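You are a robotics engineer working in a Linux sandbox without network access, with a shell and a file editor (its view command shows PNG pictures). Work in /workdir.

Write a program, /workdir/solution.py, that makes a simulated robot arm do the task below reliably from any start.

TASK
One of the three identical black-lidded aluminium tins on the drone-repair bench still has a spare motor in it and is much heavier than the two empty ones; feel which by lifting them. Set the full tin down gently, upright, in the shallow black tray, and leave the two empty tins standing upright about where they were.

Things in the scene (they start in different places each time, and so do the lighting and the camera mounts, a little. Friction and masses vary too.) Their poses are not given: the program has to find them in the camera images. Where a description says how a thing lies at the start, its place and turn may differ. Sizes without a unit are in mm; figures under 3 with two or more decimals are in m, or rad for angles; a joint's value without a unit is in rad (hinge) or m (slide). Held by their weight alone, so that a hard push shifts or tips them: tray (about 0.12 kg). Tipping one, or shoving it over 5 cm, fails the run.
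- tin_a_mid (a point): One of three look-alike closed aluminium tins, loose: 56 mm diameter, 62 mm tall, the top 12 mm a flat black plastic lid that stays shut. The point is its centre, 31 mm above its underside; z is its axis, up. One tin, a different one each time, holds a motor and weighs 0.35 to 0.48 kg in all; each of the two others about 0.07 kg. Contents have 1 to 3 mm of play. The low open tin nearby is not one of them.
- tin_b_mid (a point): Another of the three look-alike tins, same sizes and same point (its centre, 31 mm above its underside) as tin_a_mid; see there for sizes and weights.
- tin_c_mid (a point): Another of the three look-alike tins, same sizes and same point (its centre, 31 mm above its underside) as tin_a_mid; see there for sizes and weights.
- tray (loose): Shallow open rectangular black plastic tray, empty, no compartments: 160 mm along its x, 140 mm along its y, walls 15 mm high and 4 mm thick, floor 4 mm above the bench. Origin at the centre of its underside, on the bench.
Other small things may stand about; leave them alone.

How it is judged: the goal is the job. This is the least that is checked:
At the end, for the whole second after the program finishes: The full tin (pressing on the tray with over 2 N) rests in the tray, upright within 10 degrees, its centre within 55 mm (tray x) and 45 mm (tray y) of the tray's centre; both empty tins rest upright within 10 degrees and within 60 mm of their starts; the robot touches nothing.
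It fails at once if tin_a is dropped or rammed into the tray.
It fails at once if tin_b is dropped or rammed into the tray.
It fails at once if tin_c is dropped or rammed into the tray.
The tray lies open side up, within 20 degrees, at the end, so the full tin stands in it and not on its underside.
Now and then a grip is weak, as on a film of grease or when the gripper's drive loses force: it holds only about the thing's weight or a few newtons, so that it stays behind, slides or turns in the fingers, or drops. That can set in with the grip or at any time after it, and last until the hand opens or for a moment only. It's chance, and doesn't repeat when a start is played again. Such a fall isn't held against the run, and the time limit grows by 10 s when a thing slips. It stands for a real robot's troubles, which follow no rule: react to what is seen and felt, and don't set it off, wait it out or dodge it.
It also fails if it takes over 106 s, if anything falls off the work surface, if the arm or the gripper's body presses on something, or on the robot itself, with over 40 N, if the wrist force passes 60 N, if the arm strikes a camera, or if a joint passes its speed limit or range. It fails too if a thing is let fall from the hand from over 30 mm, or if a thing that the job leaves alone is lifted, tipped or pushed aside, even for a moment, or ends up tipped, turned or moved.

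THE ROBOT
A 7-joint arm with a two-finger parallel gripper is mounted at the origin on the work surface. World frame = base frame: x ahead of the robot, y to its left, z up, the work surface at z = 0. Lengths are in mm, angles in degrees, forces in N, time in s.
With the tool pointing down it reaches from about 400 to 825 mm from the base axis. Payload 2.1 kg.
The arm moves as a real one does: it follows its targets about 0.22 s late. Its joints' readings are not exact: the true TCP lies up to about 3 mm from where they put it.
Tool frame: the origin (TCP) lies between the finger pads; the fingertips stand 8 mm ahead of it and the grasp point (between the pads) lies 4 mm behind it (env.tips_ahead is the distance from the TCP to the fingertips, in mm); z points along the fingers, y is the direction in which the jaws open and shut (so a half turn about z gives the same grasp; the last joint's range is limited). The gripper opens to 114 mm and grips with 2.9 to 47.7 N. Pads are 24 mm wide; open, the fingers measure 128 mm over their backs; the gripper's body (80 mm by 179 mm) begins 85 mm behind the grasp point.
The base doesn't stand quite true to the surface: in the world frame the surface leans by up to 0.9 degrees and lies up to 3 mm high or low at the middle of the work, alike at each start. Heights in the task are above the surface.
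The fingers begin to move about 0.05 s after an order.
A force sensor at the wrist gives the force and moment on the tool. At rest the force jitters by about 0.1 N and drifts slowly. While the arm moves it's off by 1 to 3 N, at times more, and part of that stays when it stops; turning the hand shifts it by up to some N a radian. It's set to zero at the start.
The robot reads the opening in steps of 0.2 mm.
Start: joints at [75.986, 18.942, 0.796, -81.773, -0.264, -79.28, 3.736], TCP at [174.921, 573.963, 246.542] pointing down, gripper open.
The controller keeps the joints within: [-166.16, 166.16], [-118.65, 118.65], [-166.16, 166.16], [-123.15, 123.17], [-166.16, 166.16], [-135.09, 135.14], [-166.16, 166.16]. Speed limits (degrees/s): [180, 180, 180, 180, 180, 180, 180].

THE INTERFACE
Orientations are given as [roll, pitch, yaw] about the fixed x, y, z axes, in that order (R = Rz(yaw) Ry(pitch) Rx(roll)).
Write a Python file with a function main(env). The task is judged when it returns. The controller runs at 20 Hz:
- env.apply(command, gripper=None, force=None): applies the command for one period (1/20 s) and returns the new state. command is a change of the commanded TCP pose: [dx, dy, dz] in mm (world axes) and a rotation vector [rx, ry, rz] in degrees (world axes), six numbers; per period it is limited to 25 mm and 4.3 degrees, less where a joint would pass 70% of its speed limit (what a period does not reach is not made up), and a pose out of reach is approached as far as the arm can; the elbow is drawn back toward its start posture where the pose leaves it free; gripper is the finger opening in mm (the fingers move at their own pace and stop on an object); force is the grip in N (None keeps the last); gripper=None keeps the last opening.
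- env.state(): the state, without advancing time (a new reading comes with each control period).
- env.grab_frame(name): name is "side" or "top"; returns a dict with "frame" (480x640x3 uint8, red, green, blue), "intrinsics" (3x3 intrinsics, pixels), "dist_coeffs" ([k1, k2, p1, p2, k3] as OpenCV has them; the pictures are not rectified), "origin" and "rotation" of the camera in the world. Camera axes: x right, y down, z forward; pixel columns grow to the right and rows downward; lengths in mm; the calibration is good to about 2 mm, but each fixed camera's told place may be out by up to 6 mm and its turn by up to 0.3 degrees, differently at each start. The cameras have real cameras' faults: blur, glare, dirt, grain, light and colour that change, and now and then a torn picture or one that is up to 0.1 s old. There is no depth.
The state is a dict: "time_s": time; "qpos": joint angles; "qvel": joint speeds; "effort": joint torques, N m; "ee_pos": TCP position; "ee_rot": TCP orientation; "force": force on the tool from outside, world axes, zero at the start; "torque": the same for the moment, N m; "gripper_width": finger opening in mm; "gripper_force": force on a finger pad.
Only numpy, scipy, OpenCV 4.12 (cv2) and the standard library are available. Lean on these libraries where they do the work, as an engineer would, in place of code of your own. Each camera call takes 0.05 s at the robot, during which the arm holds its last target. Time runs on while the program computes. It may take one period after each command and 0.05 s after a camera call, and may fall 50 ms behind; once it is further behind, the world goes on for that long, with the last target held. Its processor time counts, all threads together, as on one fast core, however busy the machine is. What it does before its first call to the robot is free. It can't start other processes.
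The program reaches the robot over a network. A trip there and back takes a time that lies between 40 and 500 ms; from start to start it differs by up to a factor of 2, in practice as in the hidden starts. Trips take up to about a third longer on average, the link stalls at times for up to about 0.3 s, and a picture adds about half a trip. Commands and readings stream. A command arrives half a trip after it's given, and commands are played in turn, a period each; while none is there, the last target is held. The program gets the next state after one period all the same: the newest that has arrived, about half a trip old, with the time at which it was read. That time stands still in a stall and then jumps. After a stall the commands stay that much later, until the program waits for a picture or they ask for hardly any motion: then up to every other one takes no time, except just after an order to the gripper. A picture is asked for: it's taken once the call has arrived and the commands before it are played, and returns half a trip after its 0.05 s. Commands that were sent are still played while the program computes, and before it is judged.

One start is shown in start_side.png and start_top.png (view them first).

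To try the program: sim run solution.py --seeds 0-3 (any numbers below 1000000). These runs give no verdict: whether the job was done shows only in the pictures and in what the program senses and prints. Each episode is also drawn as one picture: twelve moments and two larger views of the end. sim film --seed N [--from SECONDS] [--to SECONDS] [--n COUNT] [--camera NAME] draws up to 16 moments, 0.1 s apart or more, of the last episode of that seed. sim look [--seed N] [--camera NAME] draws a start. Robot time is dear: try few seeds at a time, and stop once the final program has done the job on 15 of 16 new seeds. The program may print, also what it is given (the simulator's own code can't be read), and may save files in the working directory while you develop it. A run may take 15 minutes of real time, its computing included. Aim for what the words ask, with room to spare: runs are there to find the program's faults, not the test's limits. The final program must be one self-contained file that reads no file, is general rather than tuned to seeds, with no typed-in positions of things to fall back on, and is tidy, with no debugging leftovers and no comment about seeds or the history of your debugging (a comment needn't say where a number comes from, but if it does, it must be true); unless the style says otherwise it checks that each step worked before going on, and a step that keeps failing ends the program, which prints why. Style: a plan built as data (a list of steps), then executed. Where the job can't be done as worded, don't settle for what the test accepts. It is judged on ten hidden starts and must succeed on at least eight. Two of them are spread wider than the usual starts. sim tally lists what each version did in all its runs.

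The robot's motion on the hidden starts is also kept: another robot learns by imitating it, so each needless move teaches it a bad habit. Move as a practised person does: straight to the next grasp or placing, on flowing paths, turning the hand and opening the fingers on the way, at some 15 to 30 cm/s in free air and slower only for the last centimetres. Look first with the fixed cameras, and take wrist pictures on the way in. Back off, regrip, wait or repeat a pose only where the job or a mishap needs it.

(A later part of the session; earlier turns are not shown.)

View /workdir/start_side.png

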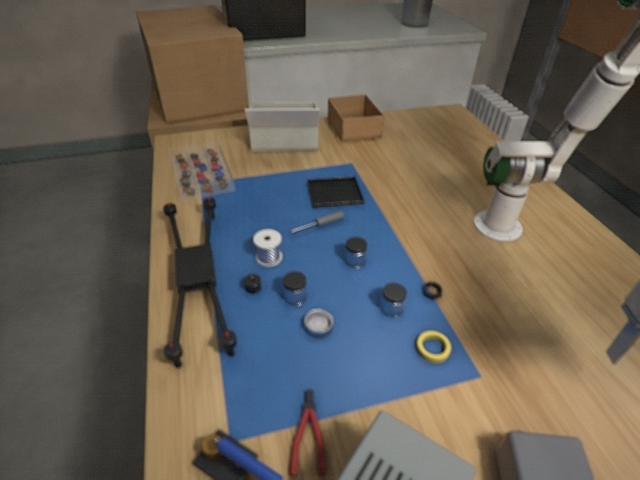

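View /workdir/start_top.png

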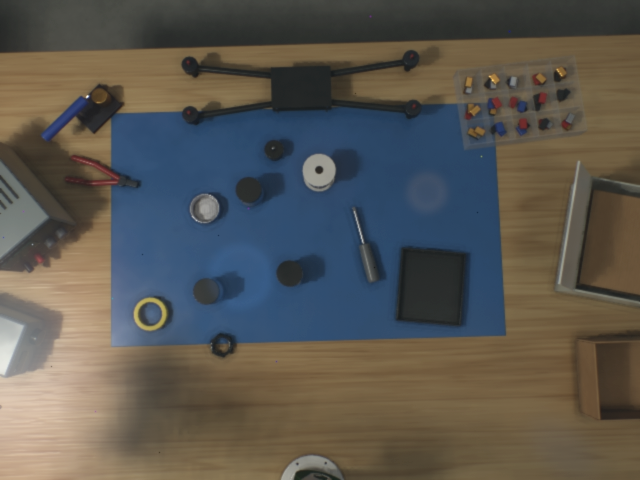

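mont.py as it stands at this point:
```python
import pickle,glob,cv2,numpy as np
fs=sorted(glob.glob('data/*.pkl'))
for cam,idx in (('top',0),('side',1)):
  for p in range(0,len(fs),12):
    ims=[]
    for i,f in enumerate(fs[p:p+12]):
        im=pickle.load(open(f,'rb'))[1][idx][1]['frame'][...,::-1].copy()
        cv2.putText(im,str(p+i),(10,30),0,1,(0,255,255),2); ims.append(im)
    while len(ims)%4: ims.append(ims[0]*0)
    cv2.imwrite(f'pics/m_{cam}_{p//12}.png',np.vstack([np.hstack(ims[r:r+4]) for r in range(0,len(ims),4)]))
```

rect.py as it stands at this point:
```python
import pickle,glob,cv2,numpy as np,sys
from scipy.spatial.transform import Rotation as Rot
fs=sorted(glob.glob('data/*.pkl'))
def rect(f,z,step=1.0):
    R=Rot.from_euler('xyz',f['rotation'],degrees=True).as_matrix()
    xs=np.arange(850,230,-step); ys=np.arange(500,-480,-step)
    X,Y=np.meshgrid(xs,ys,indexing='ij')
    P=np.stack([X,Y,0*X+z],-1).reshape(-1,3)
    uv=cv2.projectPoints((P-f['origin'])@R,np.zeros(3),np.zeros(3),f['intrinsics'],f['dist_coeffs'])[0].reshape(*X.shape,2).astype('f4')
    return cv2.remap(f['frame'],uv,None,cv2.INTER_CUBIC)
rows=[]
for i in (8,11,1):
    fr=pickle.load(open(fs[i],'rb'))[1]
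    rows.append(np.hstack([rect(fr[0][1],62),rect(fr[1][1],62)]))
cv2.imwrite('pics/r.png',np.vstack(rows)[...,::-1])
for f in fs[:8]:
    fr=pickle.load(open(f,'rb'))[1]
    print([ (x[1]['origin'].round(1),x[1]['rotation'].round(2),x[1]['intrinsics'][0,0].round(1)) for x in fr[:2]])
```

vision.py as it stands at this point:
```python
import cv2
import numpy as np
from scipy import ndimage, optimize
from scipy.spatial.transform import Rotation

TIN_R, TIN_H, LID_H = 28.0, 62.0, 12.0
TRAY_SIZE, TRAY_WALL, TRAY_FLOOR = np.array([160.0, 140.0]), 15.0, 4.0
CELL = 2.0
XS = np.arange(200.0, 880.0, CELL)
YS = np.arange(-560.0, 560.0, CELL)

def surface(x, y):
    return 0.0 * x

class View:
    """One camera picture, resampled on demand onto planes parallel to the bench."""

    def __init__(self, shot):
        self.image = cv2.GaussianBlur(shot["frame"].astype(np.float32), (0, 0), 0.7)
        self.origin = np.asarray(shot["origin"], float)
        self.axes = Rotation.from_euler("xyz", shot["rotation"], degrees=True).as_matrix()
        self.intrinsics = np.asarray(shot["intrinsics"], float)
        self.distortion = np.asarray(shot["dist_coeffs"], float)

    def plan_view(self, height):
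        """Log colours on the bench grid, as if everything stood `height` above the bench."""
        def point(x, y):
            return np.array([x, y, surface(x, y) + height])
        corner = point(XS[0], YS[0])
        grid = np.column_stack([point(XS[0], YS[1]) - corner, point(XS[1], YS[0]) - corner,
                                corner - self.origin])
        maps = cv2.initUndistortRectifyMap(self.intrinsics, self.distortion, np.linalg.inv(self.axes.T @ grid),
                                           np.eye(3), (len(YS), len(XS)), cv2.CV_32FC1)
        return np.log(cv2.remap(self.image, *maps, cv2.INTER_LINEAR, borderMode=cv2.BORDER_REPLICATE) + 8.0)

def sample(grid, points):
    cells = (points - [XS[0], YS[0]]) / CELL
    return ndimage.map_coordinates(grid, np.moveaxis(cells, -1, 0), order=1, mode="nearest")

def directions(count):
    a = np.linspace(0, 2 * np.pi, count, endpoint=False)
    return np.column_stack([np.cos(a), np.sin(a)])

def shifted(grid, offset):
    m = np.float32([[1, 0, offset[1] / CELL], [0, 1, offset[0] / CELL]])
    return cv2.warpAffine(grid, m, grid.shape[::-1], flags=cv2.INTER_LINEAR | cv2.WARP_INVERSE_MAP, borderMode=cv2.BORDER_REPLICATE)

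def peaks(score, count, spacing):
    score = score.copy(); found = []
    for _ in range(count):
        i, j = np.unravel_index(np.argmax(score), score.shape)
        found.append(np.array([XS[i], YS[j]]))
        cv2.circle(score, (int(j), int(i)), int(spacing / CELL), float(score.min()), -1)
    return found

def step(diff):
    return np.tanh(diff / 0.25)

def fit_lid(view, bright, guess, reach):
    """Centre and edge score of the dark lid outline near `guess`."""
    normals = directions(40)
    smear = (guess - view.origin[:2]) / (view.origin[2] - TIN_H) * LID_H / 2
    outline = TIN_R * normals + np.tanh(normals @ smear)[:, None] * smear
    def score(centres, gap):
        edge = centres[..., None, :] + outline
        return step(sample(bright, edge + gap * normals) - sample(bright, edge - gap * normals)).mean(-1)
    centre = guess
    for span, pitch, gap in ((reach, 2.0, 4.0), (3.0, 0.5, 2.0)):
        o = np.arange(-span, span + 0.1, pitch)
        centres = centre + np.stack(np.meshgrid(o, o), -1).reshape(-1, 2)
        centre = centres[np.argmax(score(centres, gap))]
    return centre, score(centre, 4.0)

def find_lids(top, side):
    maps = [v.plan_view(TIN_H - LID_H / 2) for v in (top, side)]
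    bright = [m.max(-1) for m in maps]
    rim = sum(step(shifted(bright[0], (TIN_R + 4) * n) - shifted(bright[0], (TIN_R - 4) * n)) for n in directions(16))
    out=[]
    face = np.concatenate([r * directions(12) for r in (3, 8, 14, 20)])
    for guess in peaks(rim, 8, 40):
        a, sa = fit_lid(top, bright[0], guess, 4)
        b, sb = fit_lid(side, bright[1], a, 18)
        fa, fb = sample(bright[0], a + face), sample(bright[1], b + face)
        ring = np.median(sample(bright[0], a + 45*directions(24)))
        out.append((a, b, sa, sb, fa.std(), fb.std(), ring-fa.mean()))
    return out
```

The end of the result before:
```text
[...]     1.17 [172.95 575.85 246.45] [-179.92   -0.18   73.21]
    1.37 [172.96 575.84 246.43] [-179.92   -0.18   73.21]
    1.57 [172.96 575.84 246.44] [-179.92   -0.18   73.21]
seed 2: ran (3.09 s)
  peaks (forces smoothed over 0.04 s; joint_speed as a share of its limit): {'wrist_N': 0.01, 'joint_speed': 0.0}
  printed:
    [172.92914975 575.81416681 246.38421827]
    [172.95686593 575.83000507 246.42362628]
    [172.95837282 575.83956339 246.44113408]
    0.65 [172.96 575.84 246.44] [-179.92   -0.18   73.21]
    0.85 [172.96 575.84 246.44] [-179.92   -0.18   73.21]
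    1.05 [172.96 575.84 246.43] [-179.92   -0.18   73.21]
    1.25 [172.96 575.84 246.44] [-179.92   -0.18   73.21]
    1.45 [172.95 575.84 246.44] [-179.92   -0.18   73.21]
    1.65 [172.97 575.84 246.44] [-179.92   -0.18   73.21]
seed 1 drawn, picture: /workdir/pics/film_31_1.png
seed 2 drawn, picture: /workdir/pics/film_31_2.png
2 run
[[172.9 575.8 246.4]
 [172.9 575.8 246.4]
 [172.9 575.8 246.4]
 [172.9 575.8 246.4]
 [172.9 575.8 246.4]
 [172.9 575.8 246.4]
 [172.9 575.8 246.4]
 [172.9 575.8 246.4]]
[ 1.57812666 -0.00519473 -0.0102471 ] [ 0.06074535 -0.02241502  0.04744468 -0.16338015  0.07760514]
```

```bash
cd /workdir; cat > solution.py <<'E'
"""Find the full one of three look-alike tins by lifting them, and stand it in the tray.

The two fixed cameras locate the tins and the tray. From that a plan (a list of steps) is
built and executed. A step that goes wrong raises Mishap; the robot then clears the view,
looks again and builds a new plan. Units: mm, degrees, N, s.
"""
import itertools
from dataclasses import dataclass
from typing import Callable, NamedTuple

import cv2
import numpy as np
from scipy import ndimage
from scipy.spatial.transform import Rotation

# The things
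TIN_RADIUS, TIN_HEIGHT, LID_HEIGHT = 28.0, 62.0, 12.0
TRAY_HALF, TRAY_WALL, TRAY_FLOOR = np.array([80.0, 70.0]), 15.0, 4.0
EMPTY_WEIGHTS, FULL_WEIGHTS = (0.1, 1.4), (2.7, 6.0)

# The robot and its bench
PERIOD = 0.05
START_TARGET = (174.921, 573.963, 246.542)
BENCH_PLANE = (1.6, -0.0052, -0.0102)  # z = a + b x + c y, measured by touching the bench
INNER_RADIUS = 430.0                   # paths keep this far from the base axis

# Heights of the TCP above the bench
GRASP_HEIGHT = 41.0
HEFT_HEIGHT = GRASP_HEIGHT + 18.0
TRAVEL_HEIGHT = 108.0
CARRY_HEIGHT = GRASP_HEIGHT + 95.0

# Motion and grip
FREE_SPEED, CARRY_SPEED, UPRIGHT_SPEED, NEAR_SPEED, TOUCH_SPEED = 280.0, 230.0, 170.0, 50.0, 18.0
TURN_SPEED = 65.0
OPENING, GRIP_FORCE, CONTACT_FORCE = 88.0, 22.0, 2.0
MAX_MISHAPS = 4

# Grid on the bench onto which the pictures are resampled
CELL = 2.0
GRID_X, GRID_Y = np.arange(200.0, 880.0, CELL), np.arange(-560.0, 560.0, CELL)
GRID = np.stack(np.meshgrid(GRID_X, GRID_Y, indexing="ij"), axis=-1)


class Mishap(Exception):
    """A step did not have the effect it should have."""


def distance(a, b):
    return np.linalg.norm(np.subtract(a, b), axis=-1)


def above(xy, height):
    """The world point `height` above the bench at `xy`."""
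    return np.array([xy[0], xy[1], np.dot(BENCH_PLANE, (1.0, xy[0], xy[1])) + height])


def turned(points, angle):
    c, s = np.cos(np.radians(angle)), np.sin(np.radians(angle))
    return np.asarray(points) @ np.array([[c, s], [-s, c]])


def compass(count):
    """`count` unit vectors spread evenly round the circle."""
    angles = np.linspace(0.0, 2 * np.pi, count, endpoint=False)
    return np.column_stack([np.cos(angles), np.sin(angles)])


def azimuth(xy):
    return np.degrees(np.arctan2(xy[1], xy[0]))


# ---------------------------------------------------------------- seeing

class View:
    """One picture from a fixed camera."""

    def __init__(self, shot):
        self.image = cv2.GaussianBlur(shot["frame"].astype(np.float32), (0, 0), 0.7)
        self.origin = np.array(shot["origin"], float)
        self.axes = Rotation.from_euler("xyz", shot["rotation"], degrees=True).as_matrix()
        self.intrinsics = np.array(shot["intrinsics"], float)
        self.distortion = np.array(shot["dist_coeffs"], float)

    def colours(self, height):
        """Log colours on the grid, true to place for whatever is `height` above the bench."""
        corner = above(GRID[0, 0], height)
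        cell_to_ray = self.axes.T @ np.column_stack(
            [above(GRID[0, 1], height) - corner, above(GRID[1, 0], height) - corner, corner - self.origin])
        maps = cv2.initUndistortRectifyMap(self.intrinsics, self.distortion, np.linalg.inv(cell_to_ray),
                                           np.eye(3), (len(GRID_Y), len(GRID_X)), cv2.CV_32FC1)
        return np.log(cv2.remap(self.image, *maps, cv2.INTER_LINEAR, borderMode=cv2.BORDER_REPLICATE) + 8.0)

    def brightness(self, height):
        red, green, blue = cv2.split(self.colours(height))
        return np.maximum(np.maximum(red, green), blue)

    def grey_things(self, height):
        """Mask of what is neither as blue as the mat nor as warm as the wood."""
        red, _, blue = cv2.split(self.colours(height))
        blueness = cv2.blur(blue - red, (3, 3))
        wood, mat = np.percentile(blueness[::4, ::4], (12, 80))
        share = (blueness - wood) / (mat - wood)
        return (share > 0.15) & (share < 0.62)


def sample(grid, points):
    cells = np.moveaxis((points - GRID[0, 0]) / CELL, -1, 0)
    return ndimage.map_coordinates(grid, cells, order=1, mode="nearest")


def shifted(grid, offset):
    """The grid whose value at p is that of `grid` at p + offset."""
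    matrix = np.float32([[1, 0, offset[1] / CELL], [0, 1, offset[0] / CELL]])
    return cv2.warpAffine(grid, matrix, grid.shape[::-1], flags=cv2.INTER_LINEAR | cv2.WARP_INVERSE_MAP,
                          borderMode=cv2.BORDER_REPLICATE)


def peaks(score, count, spacing):
    """The places of the `count` highest peaks that lie at least `spacing` apart."""
    score, places = score.copy(), []
    for _ in range(count):
        row, column = np.unravel_index(np.argmax(score), score.shape)
        places.append(GRID[row, column])
        cv2.circle(score, (int(column), int(row)), int(spacing / CELL), float(score.min()), -1)
    return places


def edge_strength(outside, inside):
    """Near 1 where the inside is clearly darker than the outside."""
    return np.tanh((outside - inside) / 0.25)


def fit_outline(bright, outline, normals, guess, span, pitch, gap):
    """Slide an outline about `guess` onto the edge of a dark shape; gives (score, centre)."""
    steps = np.arange(-span, span + pitch / 2, pitch)
    centres = guess + np.stack(np.meshgrid(steps, steps), axis=-1).reshape(-1, 2)
    edge = centres[:, None] + outline
    scores = edge_strength(sample(bright, edge + gap * normals), sample(bright, edge - gap * normals)).mean(axis=1)
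    return scores.max(), centres[scores.argmax()]


class Lid(NamedTuple):
    centre: np.ndarray
    edge: float
    texture: float


def fit_lid(view, bright, guess, span):
    """Fit a lid's silhouette: a disc, drawn out along the line of sight by the lid's height."""
    normals = compass(40)
    stretch = (guess - view.origin[:2]) / (view.origin[2] - TIN_HEIGHT) * LID_HEIGHT / 2
    outline = TIN_RADIUS * normals + np.tanh(normals @ stretch)[:, None] * stretch
    edge, centre = fit_outline(bright, outline, normals, guess, span, 2.0, 4.0)
    _, centre = fit_outline(bright, outline, normals, centre, 3.0, 0.5, 2.0)
    face = np.concatenate([radius * compass(12) for radius in (3, 8, 14, 20)])
    return Lid(centre, edge, sample(bright, centre + face).std())


def find_lids(top, side):
    """Plain dark discs of a lid's size that both cameras see at lid height, best first, as (top, side) pairs."""
    top_bright, side_bright = (view.brightness(TIN_HEIGHT - LID_HEIGHT / 2) for view in (top, side))
    rims = sum(edge_strength(shifted(top_bright, (TIN_RADIUS + 4) * n), shifted(top_bright, (TIN_RADIUS - 4) * n))
               for n in compass(16))
    rated = []
    for guess in peaks(rims, 10, 1.5 * TIN_RADIUS):
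        a = fit_lid(top, top_bright, guess, 4.0)
        b = fit_lid(side, side_bright, a.centre, 22.0)
        rating = a.edge + b.edge - a.texture - b.texture - 3 * min(a.texture, b.texture)
        if rating > 1.0 and min(a.edge, b.edge) > 0.45:
            rated.append((rating, a, b))
    return [(a, b) for _, a, b in sorted(rated, key=lambda entry: -entry[0])]


def find_tray(top):
    """The tray's centre and turn."""
    bright = top.brightness(TRAY_WALL / 2)
    along = np.linspace(-0.8, 0.8, 7)
    sides = np.round(compass(4))
    outline = np.concatenate([(n + along[:, None] * n[::-1]) * TRAY_HALF for n in sides])
    normals = np.repeat(sides, len(along), axis=0)

    def fit(guess, angles, span, pitch, gap):
        return max(((*fit_outline(bright, turned(outline, a), turned(normals, a), guess, span, pitch, gap), a)
                    for a in angles), key=lambda result: result[0])

    floor = cv2.blur(bright, (55, 55))
    darkness = sum(edge_strength(shifted(bright, 115 * n), floor) for n in compass(12)) / 12 - floor / 2
    darkness[distance(GRID, 0.0) > 850] = darkness.min()
    _, centre, angle = max((fit(guess, range(0, 180, 10), 24.0, 6.0, 9.0) for guess in peaks(darkness, 3, 110)),
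                           key=lambda result: result[0])
    score, centre, angle = fit(centre, angle + np.arange(-6, 7, 2), 6.0, 2.0, 5.0)
    if score < 0.55:
        raise Mishap("the tray is not to be seen")
    return centre, angle


@dataclass
class Scene:
    tins: list          # centres on the bench
    tray: np.ndarray
    tray_angle: float
    clearances: list    # per height band: (weight, grid of distances to the nearest thing)


def clearance_maps(top, side, disparity, tins):
    """Distances to things other than tins, at fingertip height and at lid height."""
    maps = []
    for height, weight in ((GRASP_HEIGHT - 12, 1.0), (TIN_HEIGHT, 3.0)):
        solid = (shifted(np.uint8(top.grey_things(height)), -disparity / 2)
                 & shifted(np.uint8(side.grey_things(height)), disparity / 2))
        for tin in tins:
            row, column = np.round((tin - GRID[0, 0]) / CELL).astype(int)
            cv2.circle(solid, (int(column), int(row)), int((TIN_RADIUS + 8) / CELL), 0, -1)
        solid = cv2.morphologyEx(solid, cv2.MORPH_OPEN, np.ones((5, 5), np.uint8))
        maps.append((weight, CELL * cv2.distanceTransform(1 - solid, cv2.DIST_L2, 3)))
    return maps


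def read_scene(top, side):
    """Locate everything. The top view gives the layout, shifted halfway to where the side view has it."""
    lids = find_lids(top, side)[:3]
    if len(lids) < 3:
        raise Mishap(f"only {len(lids)} upright tins are to be seen")
    disparity = np.median([b.centre - a.centre for a, b in lids], axis=0)
    if max(distance(b.centre - a.centre, disparity) for a, b in lids) > 12.0:
        raise Mishap("the cameras disagree about a tin")
    tins = [a.centre + disparity / 2 for a, _ in lids]
    tray, tray_angle = find_tray(top)
    return Scene(tins, tray + disparity / 2, tray_angle, clearance_maps(top, side, disparity, tins))
E
cat > t2.py <<'E'
import pickle,glob,time
from solution import *
fs=sorted(glob.glob('data/*.pkl'))
ims=[];D=[]
for i,f in enumerate(fs):
    fr=pickle.load(open(f,'rb'))[1]
    t=time.process_time()
    top,side=View(fr[0][1]),View(fr[1][1])
    sc=read_scene(top,side); t=time.process_time()-t
    s2=read_scene(View(fr[2][1]),View(fr[3][1]))
    L=find_lids(top,side); d=np.array([b.centre-a.centre for a,b in L[:3]]);D.append(np.median(d,0))
    print(i,round(t,2),[round(a.edge+b.edge-a.texture-b.texture-3*min(a.texture,b.texture),2) for a,b in L],distance(d,D[-1]).max().round(1),[min(distance(a,s2.tins)).round(1) for a in sc.tins],sc.tray,sc.tray_angle,distance(sc.tray,s2.tray).round(1))
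    im=np.clip(np.exp(top.colours(45))-8,0,255).astype('u1')[...,::-1].copy()
    im[sc.clearances[0][1]==0]=(0,255,255); im[sc.clearances[1][1]==0]=(0,0,255)
    px=lambda p:tuple(int(v) for v in ((p-GRID[0,0])/CELL)[::-1])
    for p in sc.tins: cv2.circle(im,px(p),14,(0,255,0),1)
    cv2.polylines(im,[np.array([px(sc.tray+turned(TRAY_HALF*k,sc.tray_angle)) for k in([1,1],[1,-1],[-1,-1],[-1,1])])],True,(0,255,0))
    ims.append(im[::-1,::-1])
print(np.mean(D,0),np.std(D,0))
cv2.imwrite('pics/r.png',np.vstack([np.hstack(ims[r:r+4]) for r in range(0,28,4)]))
E
python t2.py
```

View /workdir/pics/r.png

```text
0 0.46 [np.float32(1.78), np.float32(1.69), np.float32(1.49)] 6.0 [np.float64(0.0), np.float64(0.0), np.float64(0.0)] [ 469.   -155.75] 172 0.0
1 0.32 [np.float32(1.82), np.float32(1.53), np.float32(1.51)] 2.7 [np.float64(0.0), np.float64(0.0), np.float64(0.0)] [ 434.75 -309.5 ] 16 0.0
2 0.46 [np.float32(1.78), np.float32(1.77), np.float32(1.74)] 4.3 [np.float64(0.0), np.float64(0.0), np.float64(0.0)] [ 497.  -334.5] 10 0.0
3 0.4 [np.float32(1.72), np.float32(1.69), np.float32(1.68)] 2.5 [np.float64(0.2), np.float64(0.6), np.float64(0.2)] [ 613.75 -143.  ] 6 0.2
4 0.36 [np.float32(1.8), np.float32(1.78), np.float32(1.78)] 2.5 [np.float64(0.0), np.float64(0.0), np.float64(0.0)] [ 558.5  -362.75] 168 2.8
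5 0.39 [np.float32(1.79), np.float32(1.71), np.float32(1.59)] 3.2 [np.float64(0.4), np.float64(0.4), np.float64(0.4)] [ 622.5  -253.25] 16 0.4
6 0.36 [np.float32(1.75), np.float32(1.75), np.float32(1.75)] 1.1 [np.float64(0.0), np.float64(0.0), np.float64(0.0)] [ 577.5  -347.75] 12 0.0
7 0.34 [np.float32(1.82), np.float32(1.81), np.float32(1.79)] 2.0 [np.float64(0.0), np.float64(0.0), np.float64(0.0)] [ 507.   -234.75] 14 0.0
8 0.33 [np.float32(1.83), np.float32(1.78), np.float32(1.75)] 1.5 [np.float64(0.0), np.float64(0.0), np.float64(0.0)] [ 497.  -244.5] -4 0.0
9 0.32 [np.float32(1.75), np.float32(1.74), np.float32(1.64)] 2.5 [np.float64(0.0), np.float64(0.0), np.float64(0.0)] [ 635.5 -200.5] 14 4.5
10 0.34 [np.float32(1.71), np.float32(1.67), np.float32(1.54)] 2.1 [np.float64(0.4), np.float64(0.4), np.float64(0.4)] [ 649.   -198.75] 2 0.4
11 0.35 [np.float32(1.68), np.float32(1.67), np.float32(1.57), np.float32(1.03)] 1.4 [np.float64(0.2), np.float64(0.6), np.float64(0.6)] [ 433.25 -374.25] 10 0.2
12 0.35 [np.float32(1.81), np.float32(1.76), np.float32(1.58)] 1.8 [np.float64(0.0), np.float64(0.0), np.float64(0.0)] [ 480.25 -150.75] 12 2.8
13 0.41 [np.float32(1.82), np.float32(1.72), np.float32(1.67)] 1.0 [np.float64(0.0), np.float64(0.0), np.float64(0.0)] [ 530.75 -248.5 ] 4 2.0
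14 0.38 [np.float32(1.76), np.float32(1.72), np.float32(1.7)] 1.0 [np.float64(0.0), np.float64(0.0), np.float64(0.0)] [ 530.25 -149.25] 4 0.0
15 0.32 [np.float32(1.85), np.float32(1.73), np.float32(1.64)] 0.7 [np.float64(0.5), np.float64(0.0), np.float64(0.5)] [ 589.75 -328.75] 168 0.0
16 0.34 [np.float32(1.7), np.float32(1.69), np.float32(1.39)] 2.5 [np.float64(0.4), np.float64(0.4), np.float64(0.4)] [ 496.  -214.5] -4 2.9
17 0.35 [np.float32(1.74), np.float32(1.74), np.float32(1.65)] 2.1 [np.float64(0.5), np.float64(0.0), np.float64(0.0)] [ 466.25 -219.25] 4 0.0
18 0.31 [np.float32(1.76), np.float32(1.7), np.float32(1.69)] 1.4 [np.float64(0.4), np.float64(0.4), np.float64(0.4)] [ 562.   -333.75] -4 0.4
19 0.32 [np.float32(1.8), np.float32(1.78), np.float32(1.76)] 1.6 [np.float64(0.0), np.float64(0.0), np.float64(0.0)] [ 628.75 -180.5 ] -6 0.0
20 0.38 [np.float32(1.74), np.float32(1.7), np.float32(1.69)] 1.1 [np.float64(0.0), np.float64(0.0), np.float64(0.0)] [ 520.75 -293.75] 172 0.0
21 0.34 [np.float32(1.8), np.float32(1.79), np.float32(1.39)] 2.0 [np.float64(0.2), np.float64(0.2), np.float64(0.2)] [ 560.75 -177.25] 2 0.2
22 0.38 [np.float32(1.74), np.float32(1.67), np.float32(1.63)] 2.0 [np.float64(0.2), np.float64(0.2), np.float64(0.2)] [ 391.5 -377. ] 4 0.2
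23 0.38 [np.float32(1.84), np.float32(1.74), np.float32(1.71)] 1.8 [np.float64(0.0), np.float64(0.0), np.float64(0.0)] [ 534.75 -371.25] 172 0.0
24 0.4 [np.float32(1.8), np.float32(1.73), np.float32(1.62)] 1.8 [np.float64(0.2), np.float64(0.2), np.float64(0.2)] [ 385.   -190.75] 166 0.2
25 0.38 [np.float32(1.8), np.float32(1.77), np.float32(1.76)] 3.0 [np.float64(0.8), np.float64(0.2), np.float64(0.2)] [ 472.   -349.75] 166 2.0
26 0.36 [np.float32(1.82), np.float32(1.82), np.float32(1.77)] 1.6 [np.float64(0.0), np.float64(0.0), np.float64(0.5)] [ 595.25 -360.  ] 16 0.0
27 0.39 [np.float32(1.82), np.float32(1.77), np.float32(1.74)] 1.1 [np.float64(0.0), np.float64(0.0), np.float64(0.0)] [ 508.25 -139.75] 4 0.0
[-0.35714286 -4.14285714] [5.28112735 5.38824306]
```

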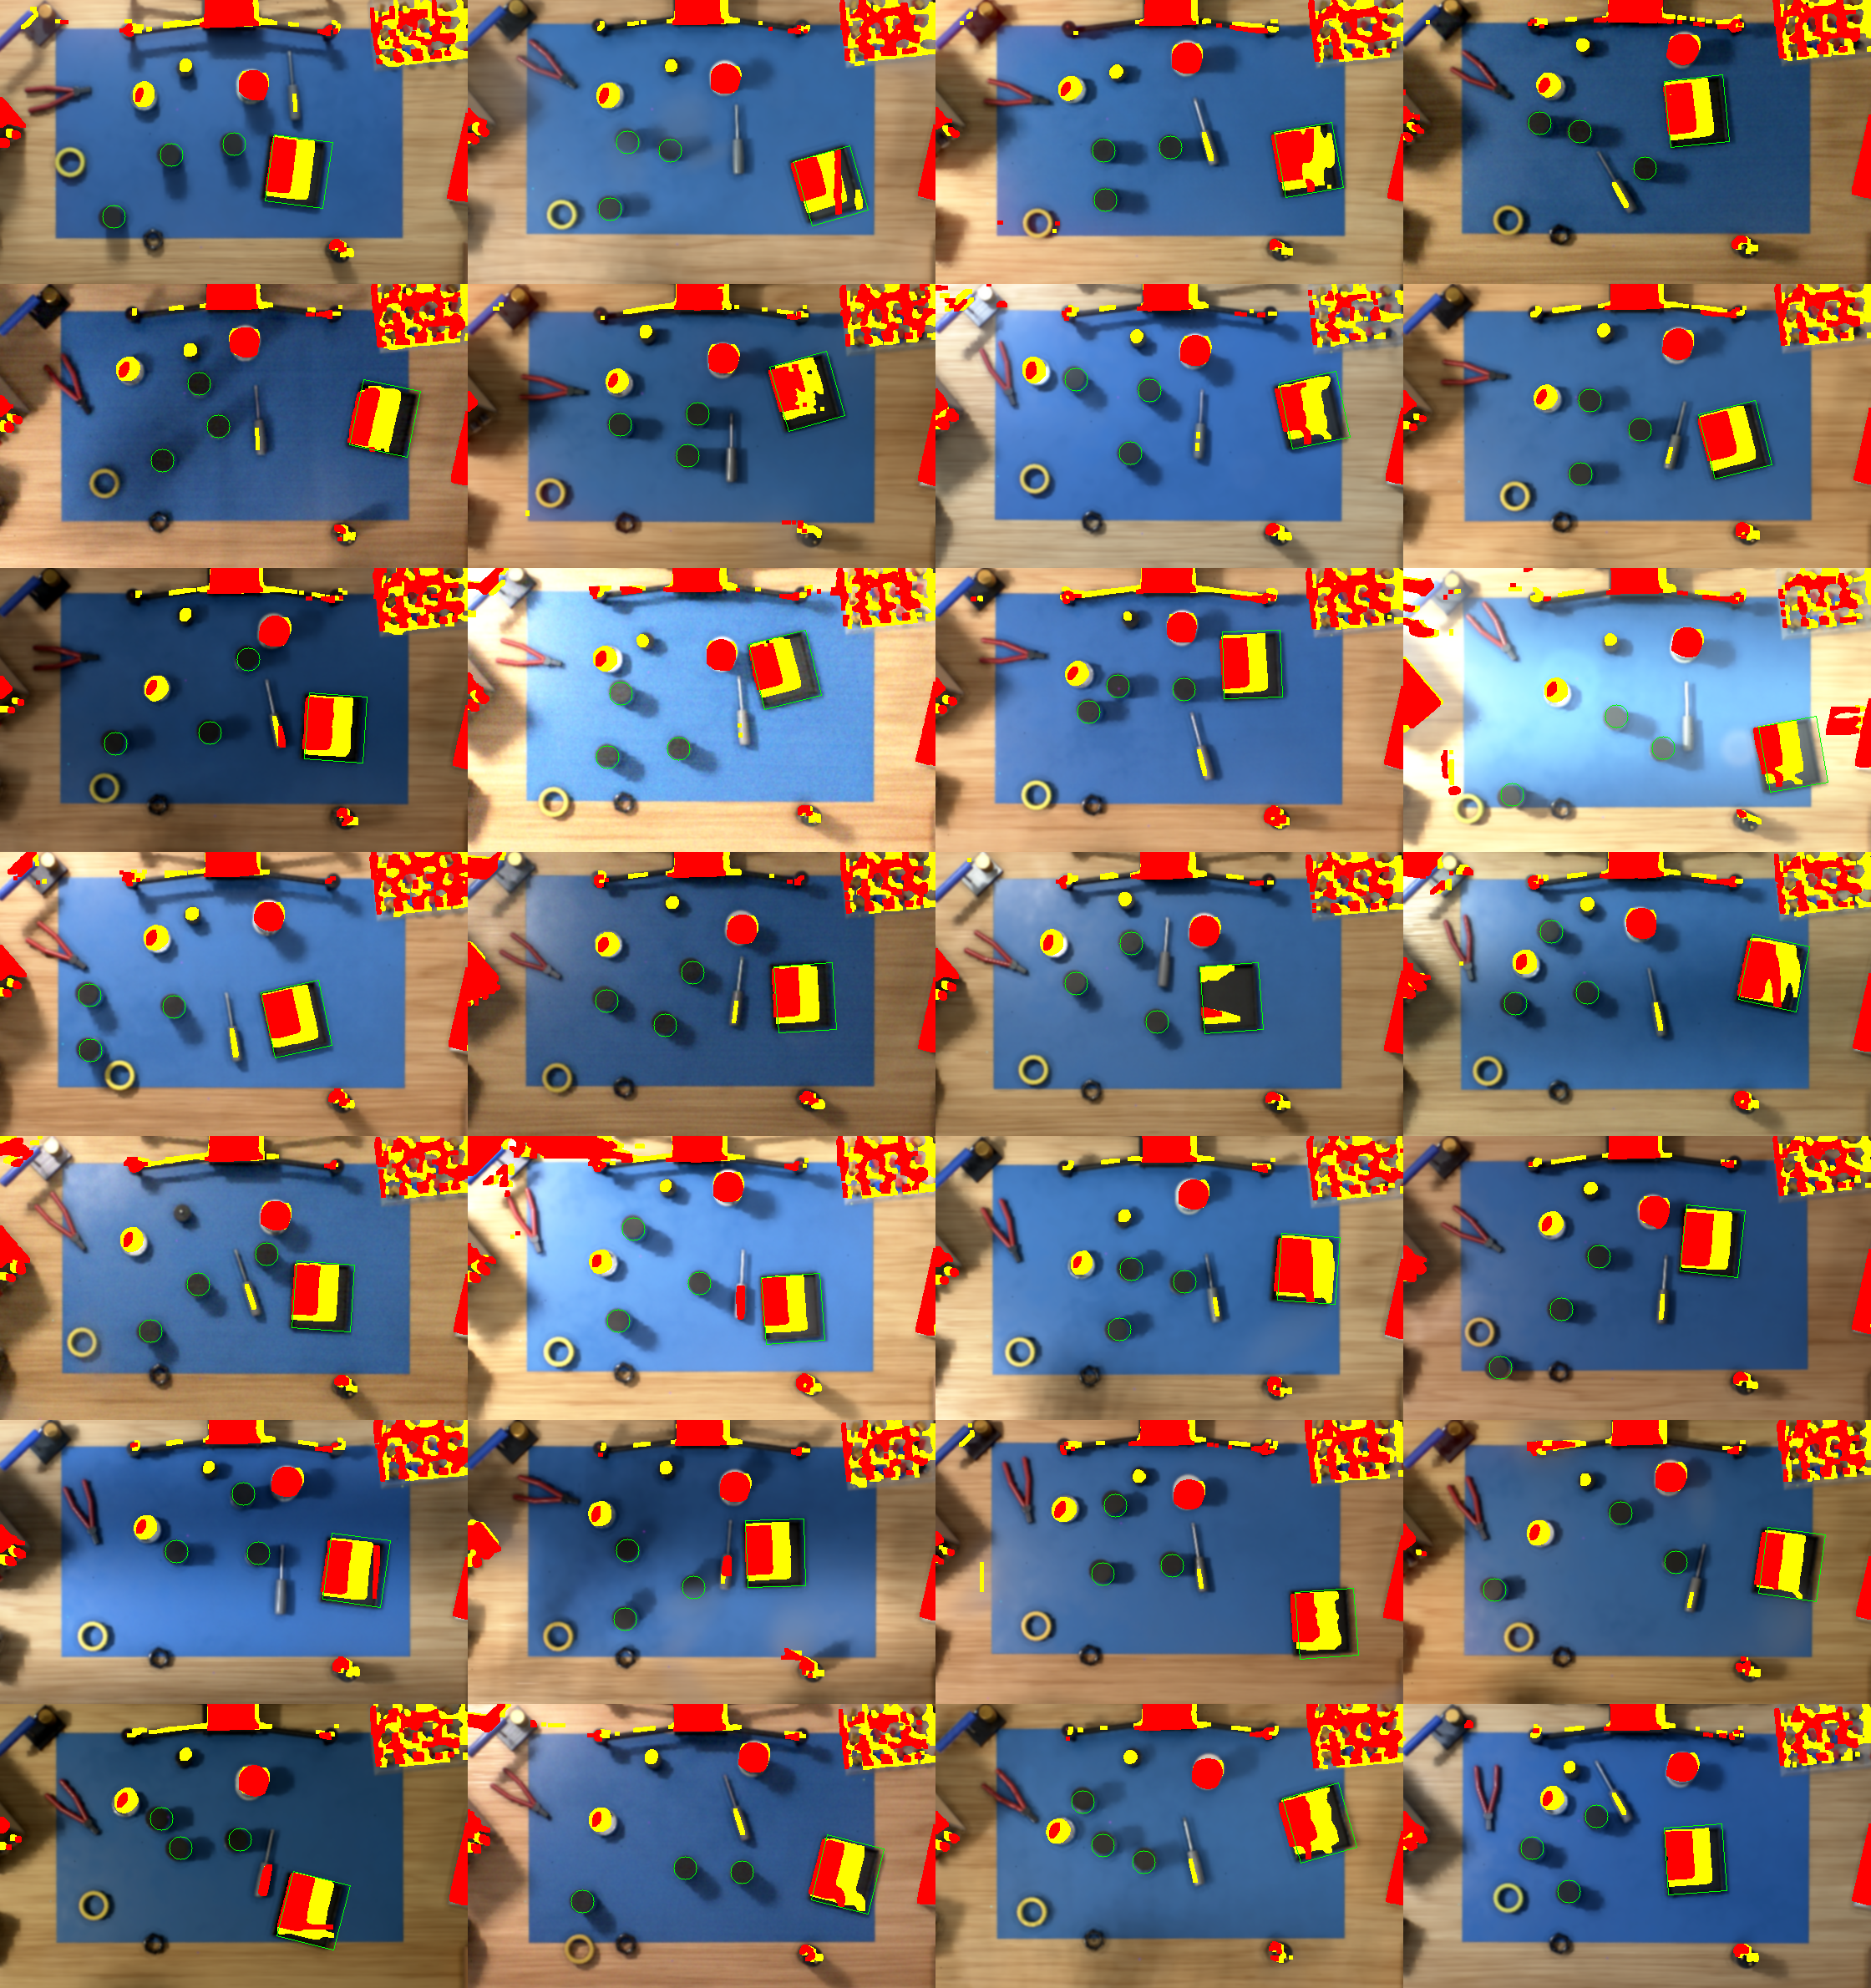

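```bash
cd /workdir; python - <<'E'
s=open('solution.py').read()
s=s.replace('''    def grey_things(self, height):
        """Mask of what is neither as blue as the mat nor as warm as the wood."""
        red, _, blue = cv2.split(self.colours(height))
        blueness = cv2.blur(blue - red, (3, 3))
        wood, mat = np.percentile(blueness[::4, ::4], (12, 80))
        share = (blueness - wood) / (mat - wood)
        return (share > 0.15) & (share < 0.62)
''','''    def things(self, height):
        """Mask of what looks like neither the blue mat nor the light wood."""
        red, _, blue = cv2.split(cv2.blur(self.colours(height), (3, 3)))
        wood, mat = np.percentile((blue - red)[::4, ::4], (12, 80))
        blueness = (blue - red - wood) / (mat - wood)
        dark = red < np.percentile(red[::4, ::4], 85) - 0.8
        return np.uint8((blueness < 0.62) & ((blueness > 0.15) | dark))
''')
s=s[:s.index('@dataclass\nclass Scene')]
s+='''@dataclass
class Scene:
    tins: list        # centres of the upright tins
    tray: np.ndarray  # centre
    tray_angle: float
    clearances: list  # per height: (importance, grid of distances to the nearest other thing)

    def in_tray_frame(self, points):
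        return turned(points - self.tray, -self.tray_angle)


def read_scene(top, side):
    """Locate everything. The top view gives the layout, shifted halfway to where the side view has it."""
    lids = find_lids(top, side)[:3]
    if len(lids) < 3:
        raise Mishap(f"only {len(lids)} upright tins are to be seen")
    disparity = np.median([b.centre - a.centre for a, b in lids], axis=0)
    if max(distance(b.centre - a.centre, disparity) for a, b in lids) > 12.0:
        raise Mishap("the cameras disagree about a tin")
    tray, tray_angle = find_tray(top)
    scene = Scene([a.centre + disparity / 2 for a, _ in lids], tray + disparity / 2, tray_angle, [])

    unknown = (np.abs(scene.in_tray_frame(GRID)) > TRAY_HALF + 10).any(axis=-1)
    for tin in scene.tins:
        unknown &= distance(GRID, tin) > TIN_RADIUS + 8
    for height, importance in ((GRASP_HEIGHT - 12, 1.0), (TIN_HEIGHT, 3.0)):
        solid = shifted(top.things(height), -disparity / 2) & shifted(side.things(height), disparity / 2) & unknown
        solid = cv2.morphologyEx(solid, cv2.MORPH_OPEN, np.ones((5, 5), np.uint8))
        scene.clearances.append((importance, CELL * cv2.distanceTransform(1 - solid, cv2.DIST_L2, 3)))
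    return scene


def look(env):
    """Read the scene, taking new pictures if these cannot be made sense of."""
    for _ in range(3):
        try:
            return read_scene(View(env.grab_frame("top")), View(env.grab_frame("side")))
        except Mishap as mishap:
            trouble = mishap
    raise GiveUp(trouble)


# ---------------------------------------------------------------- moving

class Waypoint(NamedTuple):
    point: np.ndarray
    yaw: float
    speed: float


class Arm:
    """Streams smooth paths to the robot, tool pointing down, and keeps the readings."""

    def __init__(self, env):
        self.env = env
        self.readings = [env.state()]
        self.target = np.array([*START_TARGET, self.readings[0]["ee_rot"][2]])

    @property
    def position(self):
        return np.array(self.readings[-1]["ee_pos"])

    @property
    def width(self):
        return self.readings[-1]["gripper_width"]

    @property
    def yaw(self):
        return self.target[3]

    def upward_force(self, count):
        """Median of the newest `count` readings of the upward force on the tool."""
        return np.median([reading["force"][2] for reading in self.readings[-count:]])

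    def send(self, target, **gripper):
        change = target - self.target
        state = self.env.apply([*change[:3], 0.0, 0.0, change[3]], **gripper)
        self.target = np.array(target)
        if state["time_s"] > self.readings[-1]["time_s"]:
            self.readings.append(state)

    def set_fingers(self, opening):
        self.send(self.target, gripper=opening, force=GRIP_FORCE)

    def hold_until(self, condition, timeout=2.0):
        """Hold the target until the condition is met; tells whether it was."""
        for _ in range(round(timeout / PERIOD)):
            if condition():
                return True
            self.send(self.target)
        return condition()

    def arrived(self, tolerance):
        return distance(self.position, self.target[:3]) < tolerance

    def follow(self, waypoints, stop=lambda: False, blend=0.55):
        """Run through the waypoints, rounding corners over `blend` seconds; tells whether `stop` cut it short."""
        poses = np.array([self.target] + [[*w.point, w.yaw] for w in waypoints])
        legs = np.diff(poses, axis=0)
        durations = np.maximum(distance(legs[:, :3], 0.0) / [w.speed for w in waypoints],
                               np.abs(legs[:, 3]) / TURN_SPEED)
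        knots = np.concatenate([[0.0], np.cumsum(durations + 1e-6)])
        times = np.arange(-blend / 2 + PERIOD, knots[-1] + blend / 2 + PERIOD / 2, PERIOD)
        path = np.column_stack([np.interp(times, knots, column) for column in poses.T])
        window = np.hanning(round(blend / PERIOD))
        for pose in ndimage.convolve1d(path, window / window.sum(), axis=0, mode="nearest"):
            self.send(pose)
            if stop():
                return True
        return False

    def travel(self, goal, height, yaw, speed):
        """Waypoints up out of the things and across to `height` above `goal`, bending round the base."""
        start = self.target[:3].copy()
        start[2] = max(start[2], above(start, min(height, CARRY_HEIGHT))[2])
        waypoints = [Waypoint(start, self.yaw, UPRIGHT_SPEED)]
        end = above(goal, height)
        inner = min(INNER_RADIUS, distance(start[:2], 0.0), distance(goal, 0.0))
        for share in np.linspace(0.0, 1.0, 13)[1:]:
            point = start + share * (end - start)
            point[:2] *= max(1.0, inner / distance(point[:2], 0.0))
            waypoints.append(Waypoint(point, self.yaw + share * (yaw - self.yaw), speed))
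        return waypoints


# ---------------------------------------------------------------- the steps

@dataclass
class Tin:
    place: np.ndarray
    yaw: float = 0.0
    weight: float = 0.0
    verdict: str = UNKNOWN


@dataclass
class Job:
    arm: Arm
    scene: Scene
    tins: list
    tare: float = 0.0  # upward force on the empty hand
    done: bool = False

    def load(self, count):
        """The weight that hangs on the hand; negative when the hand presses down."""
        return self.tare - self.arm.upward_force(count)


def holds_tin(arm):
    return abs(arm.width - 2 * TIN_RADIUS) < 3.0


def reach(job, tin):
    """Bring the open fingers down round the tin."""
    arm = job.arm
    arm.set_fingers(OPENING)
    free = arm.upward_force(5)
    route = [Waypoint(above(tin.place, GRASP_HEIGHT + 12), tin.yaw, UPRIGHT_SPEED),
             Waypoint(above(tin.place, GRASP_HEIGHT), tin.yaw, 2 * NEAR_SPEED)]
    if distance(arm.target[:2], tin.place) > 1.0:
        route = arm.travel(tin.place, TRAVEL_HEIGHT, tin.yaw, FREE_SPEED) + route
    else:
        route = route[1:]

    def blocked():
        return arm.upward_force(3) - free > 7.0

    if not arm.follow(route, blocked):
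        arm.hold_until(lambda: blocked() or arm.arrived(6.0))
    if blocked() or not arm.arrived(6.0):
        raise Mishap("the fingers did not get down round the tin")


def grip(job, tin):
    """Close on the tin, and tare the force sensor on the readings from before the pads touch it."""
    arm = job.arm
    first = len(arm.readings) - 1
    arm.set_fingers(2 * TIN_RADIUS - 14)
    arm.hold_until(lambda: arm.width < 2 * TIN_RADIUS + 3
                   and abs(arm.width - arm.readings[-2]["gripper_width"]) < 0.5)
    if not holds_tin(arm):
        raise Mishap(f"the fingers closed to {arm.width:.0f} mm, which is not a tin's width")
    job.tare = np.median([r["force"][2] for r in arm.readings[first:] if r["gripper_force"] < 0.5]
                         or arm.readings[first]["force"][2])


def weigh(job, tin):
    """Lift the tin a little and feel whether it is full or empty."""
    arm = job.arm
    clear = above(tin.place, GRASP_HEIGHT + 6)[2]
    arm.follow([Waypoint(above(tin.place, HEFT_HEIGHT), tin.yaw, 2 * NEAR_SPEED)], blend=0.35)
    if not arm.hold_until(lambda: arm.readings[-6]["ee_pos"][2] > clear) or not holds_tin(arm):
        raise Mishap("the tin did not come up with the hand")
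    tin.weight = job.load(6)
    firm = min(r["gripper_force"] for r in arm.readings[-6:]) > GRIP_FORCE / 2
    if firm and tin.weight > FULL_ABOVE:
        tin.verdict = FULL
    elif firm and tin.weight < EMPTY_BELOW:
        tin.verdict = EMPTY
    else:
        tin.verdict = UNKNOWN
    print(f"tin at ({tin.place[0]:.0f}, {tin.place[1]:.0f}) weighs {tin.weight:.1f} N: {tin.verdict}")


def set_down(job, tin, route, blend):
    """Follow a route that ends at the tin's standing height, until what is beneath bears the tin."""
    arm = job.arm
    end = route[-1]

    def landed():
        low = arm.position[2] < end.point[2] + TIN_HEIGHT / 2 + 4
        return low and job.load(3) < -CONTACT_FORCE

    def interrupted():
        return landed() or not holds_tin(arm)

    if not arm.follow(route, interrupted, blend):
        arm.hold_until(lambda: interrupted() or arm.arrived(1.2), timeout=1.0)
    while not interrupted() and job.load(3) > 0.3 * tin.weight:
        if arm.target[2] < end.point[2] - 10.0:
            raise Mishap("nothing was felt under the tin")
        arm.send(arm.target - [0.0, 0.0, TOUCH_SPEED * PERIOD / 2, 0.0])
    if not holds_tin(arm):
        tin.place = arm.position[:2]
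        raise Mishap("the tin slipped out of the fingers")
    if arm.position[2] > arm.target[2] + 1.0:
        arm.send(np.array([*arm.target[:2], arm.position[2] - 1.0, arm.yaw]))


def put_back(job, tin):
    """Stand the tin where it stood."""
    set_down(job, tin, [Waypoint(above(tin.place, GRASP_HEIGHT + 3), tin.yaw, NEAR_SPEED),
                        Waypoint(above(tin.place, GRASP_HEIGHT - 0.5), tin.yaw, TOUCH_SPEED)], blend=0.35)


def put_in_tray(job, tin):
    """Carry the tin over the other things and stand it in the middle of the tray."""
    tray, standing = job.scene.tray, GRASP_HEIGHT + TRAY_FLOOR
    yaw = np.clip(tin.yaw, azimuth(tray) - WRIST_RANGE, azimuth(tray) + WRIST_RANGE)
    route = job.arm.travel(tray, CARRY_HEIGHT, yaw, CARRY_SPEED) + [
        Waypoint(above(tray, standing + 32), yaw, UPRIGHT_SPEED),
        Waypoint(above(tray, standing + 4), yaw, NEAR_SPEED),
        Waypoint(above(tray, standing - 1), yaw, TOUCH_SPEED)]
    set_down(job, tin, route, blend=0.55)
    tin.place = tray


def release(job, tin):
    """Open the fingers."""
    job.arm.set_fingers(OPENING)
    if not job.arm.hold_until(lambda: job.arm.width > 2 * TIN_RADIUS + 4):
        raise Mishap("the fingers did not open")


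def withdraw(job, tin):
    """Rise clear of the tin, which must stay behind."""
    arm = job.arm
    arm.follow([Waypoint(above(tin.place, TRAVEL_HEIGHT + 15), arm.yaw, UPRIGHT_SPEED)])
    if not arm.hold_until(lambda: arm.arrived(8.0)) or job.load(5) > 0.7 * tin.weight:
        raise Mishap("the hand did not come away empty")
    job.done = True


# ---------------------------------------------------------------- the plan

class Step(NamedTuple):
    action: Callable
    tin: Tin
    when: tuple = (UNKNOWN, EMPTY, FULL)  # the verdicts on the tin for which the step applies


def crowding(job, tin, yaw):
    """Penalty for the open fingers coming near other things at this hand angle."""
    corners = np.array(list(itertools.product((-12.0, 0.0, 12.0), (-1.0, 1.0)))) * [1.0, OPENING / 2 + 7]
    fingers = tin.place + turned(corners, yaw)
    gaps = [(importance, sample(grid, fingers).min()) for importance, grid in job.scene.clearances]
    gaps += [(3.0, distance(fingers, other.place).min() - TIN_RADIUS) for other in job.tins if other is not tin]
    return sum(importance * max(0.0, 30.0 - gap) ** 2 / 30.0 for importance, gap in gaps)


def choose_yaws(job, tins):
    """Give each tin the hand angle that has room for the fingers with the least turning along the way."""
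    options = [azimuth(tin.place) + np.arange(-WRIST_RANGE, WRIST_RANGE + 1, 5.0) for tin in tins]
    cost, previous, price = 0.0, job.arm.yaw, 0.02
    for tin, yaws in zip(tins, np.ix_(*options)):
        room = np.reshape([crowding(job, tin, yaw) for yaw in yaws.flat], yaws.shape)
        cost = cost + room + price * np.abs(yaws - previous) + 0.03 * np.abs(yaws - azimuth(tin.place))
        previous, price = yaws, 0.1
    for tin, yaws, best in zip(tins, options, np.unravel_index(np.argmin(cost), cost.shape)):
        tin.yaw = yaws[best]


def make_plan(job):
    """Try the tins that may be full along the shortest way to the tray."""
    tins = [t for t in job.tins if t.verdict == FULL] or [t for t in job.tins if t.verdict == UNKNOWN]

    def length(order):
        stops = np.array([job.arm.target[:2], *(tin.place for tin in order), job.scene.tray])
        return distance(stops[1:], stops[:-1]).sum()

    tins = min(itertools.permutations(tins), key=length)
    choose_yaws(job, tins)
    plan = []
    for tin in tins:
        plan += [Step(reach, tin),
                 Step(grip, tin),
                 Step(weigh, tin),
                 Step(put_back, tin, when=(UNKNOWN, EMPTY)),
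                 Step(put_in_tray, tin, when=(FULL,)),
                 Step(release, tin),
                 Step(withdraw, tin, when=(FULL,))]
    return plan


def execute(job, plan):
    """Run the steps until the job is done or a tin has to be weighed again."""
    for step in plan:
        if step.tin.verdict in step.when:
            step.action(job, step.tin)
        if job.done or (step.action is release and step.tin.verdict == UNKNOWN):
            return


def look_again(job):
    """Take the hand out of the cameras' way and find the tins anew."""
    arm = job.arm
    arm.set_fingers(OPENING)
    bearing = np.copysign(ASIDE_AZIMUTH, arm.target[1])
    aside = turned([ASIDE_RADIUS, 0.0], bearing)
    arm.follow(arm.travel(aside, ASIDE_HEIGHT, np.clip(arm.yaw, bearing - WRIST_RANGE, bearing + WRIST_RANGE),
                          FREE_SPEED))
    arm.hold_until(lambda: arm.arrived(15.0))
    job.scene = look(arm.env)
    places = np.array(job.scene.tins)
    _, matches = optimize.linear_sum_assignment([distance(places, tin.place) for tin in job.tins])
    for tin, place in zip(job.tins, places[matches]):
        tin.place = place


def do_job(env):
    arm = Arm(env)
    scene = look(env)
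    job = Job(arm, scene, [Tin(place) for place in scene.tins])
    for _ in range(MAX_TRIES):
        try:
            execute(job, make_plan(job))
            trouble = "no tin felt clearly full"
        except Mishap as mishap:
            trouble = str(mishap)
            print(f"mishap: {trouble}")
            look_again(job)
        if job.done:
            return
        if all(tin.verdict == EMPTY for tin in job.tins):
            for tin in job.tins:
                tin.verdict = UNKNOWN
    raise GiveUp(f"{MAX_TRIES} tries failed, the last because {trouble}")


def main(env):
    try:
        do_job(env)
        print("done: the full tin stands in the tray")
    except GiveUp as reason:
        print(f"giving up: {reason}")
'''
s=s.replace("from scipy import ndimage\n","from scipy import ndimage, optimize\n")
s=s.replace("EMPTY_WEIGHTS, FULL_WEIGHTS = (0.1, 1.4), (2.7, 6.0)\n",'EMPTY_BELOW, FULL_ABOVE = 1.5, 2.6\nUNKNOWN, EMPTY, FULL = "unknown", "empty", "full"\n')
s=s.replace("MAX_MISHAPS = 4","WRIST_RANGE = 95.0  # how far the hand's yaw may differ from the arm's bearing\nASIDE_AZIMUTH, ASIDE_RADIUS, ASIDE_HEIGHT = 62.0, 500.0, 230.0\nMAX_TRIES = 5")
s=s.replace('''

def distance(a, b)''','''

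class GiveUp(Exception):
    """The job cannot be carried on."""


def distance(a, b)''')
open('solution.py','w').write(s)
E
mkdir -p logs; cat > dev.py <<'E'
import sys,pickle,time,os
sys.path.insert(0,'/workdir')
import numpy as np, solution as S
class Spy:
    def __init__(s,env): s.env=env; s.log=[]; s.frames=[]; s.tag=''
    def state(s): return s.env.state()
    def apply(s,c,**k):
        st=s.env.apply(c,**k); s.log.append((s.tag,np.array(c),k,st)); return st
    def grab_frame(s,n):
        f=s.env.grab_frame(n); s.frames.append((n,f)); return f
def main(env):
    spy=Spy(env); jobs=[]; marks=[]
    def wrap(name):
        f=getattr(S,name)
        def g(job,tin):
            jobs.append(job); spy.tag=name; marks.append((name,round(env.state()['time_s'],1),tin.place.copy(),tin.yaw)); return f(job,tin)
        setattr(S,name,g)
    for n in 'reach grip weigh put_back put_in_tray release withdraw'.split(): wrap(n)
    S.main(spy)
    print([m[:2] for m in marks],env.state()['time_s'])
    spy.tag='after'
    a=jobs[0].arm; a.follow(a.travel(S.turned([500,0],-62),230,-30,300)); a.hold_until(lambda:a.arrived(10))
    spy.grab_frame('top');spy.grab_frame('side')
    name=f"{int(time.time())%100000}_{int(jobs[0].scene.tray[0])}"
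    print(name); pickle.dump((spy.log,spy.frames,marks),open(f'/workdir/logs/{name}.pkl','wb'))
E
sim run dev.py --seeds 0-3
```

```text
seed 0: ran (18.82 s, 0.17 s of it while the program computed)
  peaks (forces smoothed over 0.04 s; joint_speed as a share of its limit): {'wrist_N': 7.88, 'joint_speed': 0.17}
  printed:
    tin at (379, 218) weighs 0.7 N: empty
    tin at (540, 176) weighs 3.8 N: full
    done: the full tin stands in the tray
    [('reach', 0.4), ('grip', 3.1), ('weigh', 3.6), ('put_back', 4.4), ('release', 5.6), ('reach', 5.9), ('grip', 8.0), ('weigh', 8.5), ('put_in_tray', 9.3), ('release', 14.1), ('withdraw', 14.3)] 15.4333
    15899_434
seed 1: ran (18.65 s, 0.31 s of it while the program computed)
  peaks (forces smoothed over 0.04 s; joint_speed as a share of its limit): {'wrist_N': 8.44, 'joint_speed': 0.18}
  printed:
    tin at (360, 287) weighs 0.5 N: empty
    tin at (508, 148) weighs 4.4 N: full
    done: the full tin stands in the tray
    [('reach', 0.6), ('grip', 3.1), ('weigh', 3.6), ('put_back', 4.4), ('release', 5.6), ('reach', 5.9), ('grip', 8.1), ('weigh', 8.6), ('put_in_tray', 9.5), ('release', 13.4), ('withdraw', 13.7)] 14.7917
    15902_469
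seed 2: ran (16.16 s, 0.92 s of it while the program computed)
  peaks (forces smoothed over 0.04 s; joint_speed as a share of its limit): {'wrist_N': 9.72, 'joint_speed': 0.14}
  printed:
    tin at (584, 234) weighs 4.3 N: full
    done: the full tin stands in the tray
    [('reach', 1.4), ('grip', 4.5), ('weigh', 5.1), ('put_in_tray', 5.9), ('release', 10.4), ('withdraw', 10.7)] 11.8667
    15901_613
seed 3: ran (20.77 s, 0.85 s of it while the program computed)
  peaks (forces smoothed over 0.04 s; joint_speed as a share of its limit): {'wrist_N': 6.65, 'joint_speed': 0.18}
  printed:
    tin at (401, 152) weighs 0.7 N: empty
    tin at (518, 157) weighs 4.3 N: full
    done: the full tin stands in the tray
    [('reach', 1.3), ('grip', 4.3), ('weigh', 4.9), ('put_back', 5.8), ('release', 7.0), ('reach', 7.3), ('grip', 9.3), ('weigh', 9.9), ('put_in_tray', 10.7), ('release', 15.6), ('withdraw', 15.9)] 17.025
    15910_497
seed 0 drawn, picture: /workdir/pics/film_35_0.png
seed 1 drawn, picture: /workdir/pics/film_35_1.png
seed 2 drawn, picture: /workdir/pics/film_35_2.png
seed 3 drawn, picture: /workdir/pics/film_35_3.png
4 run
```

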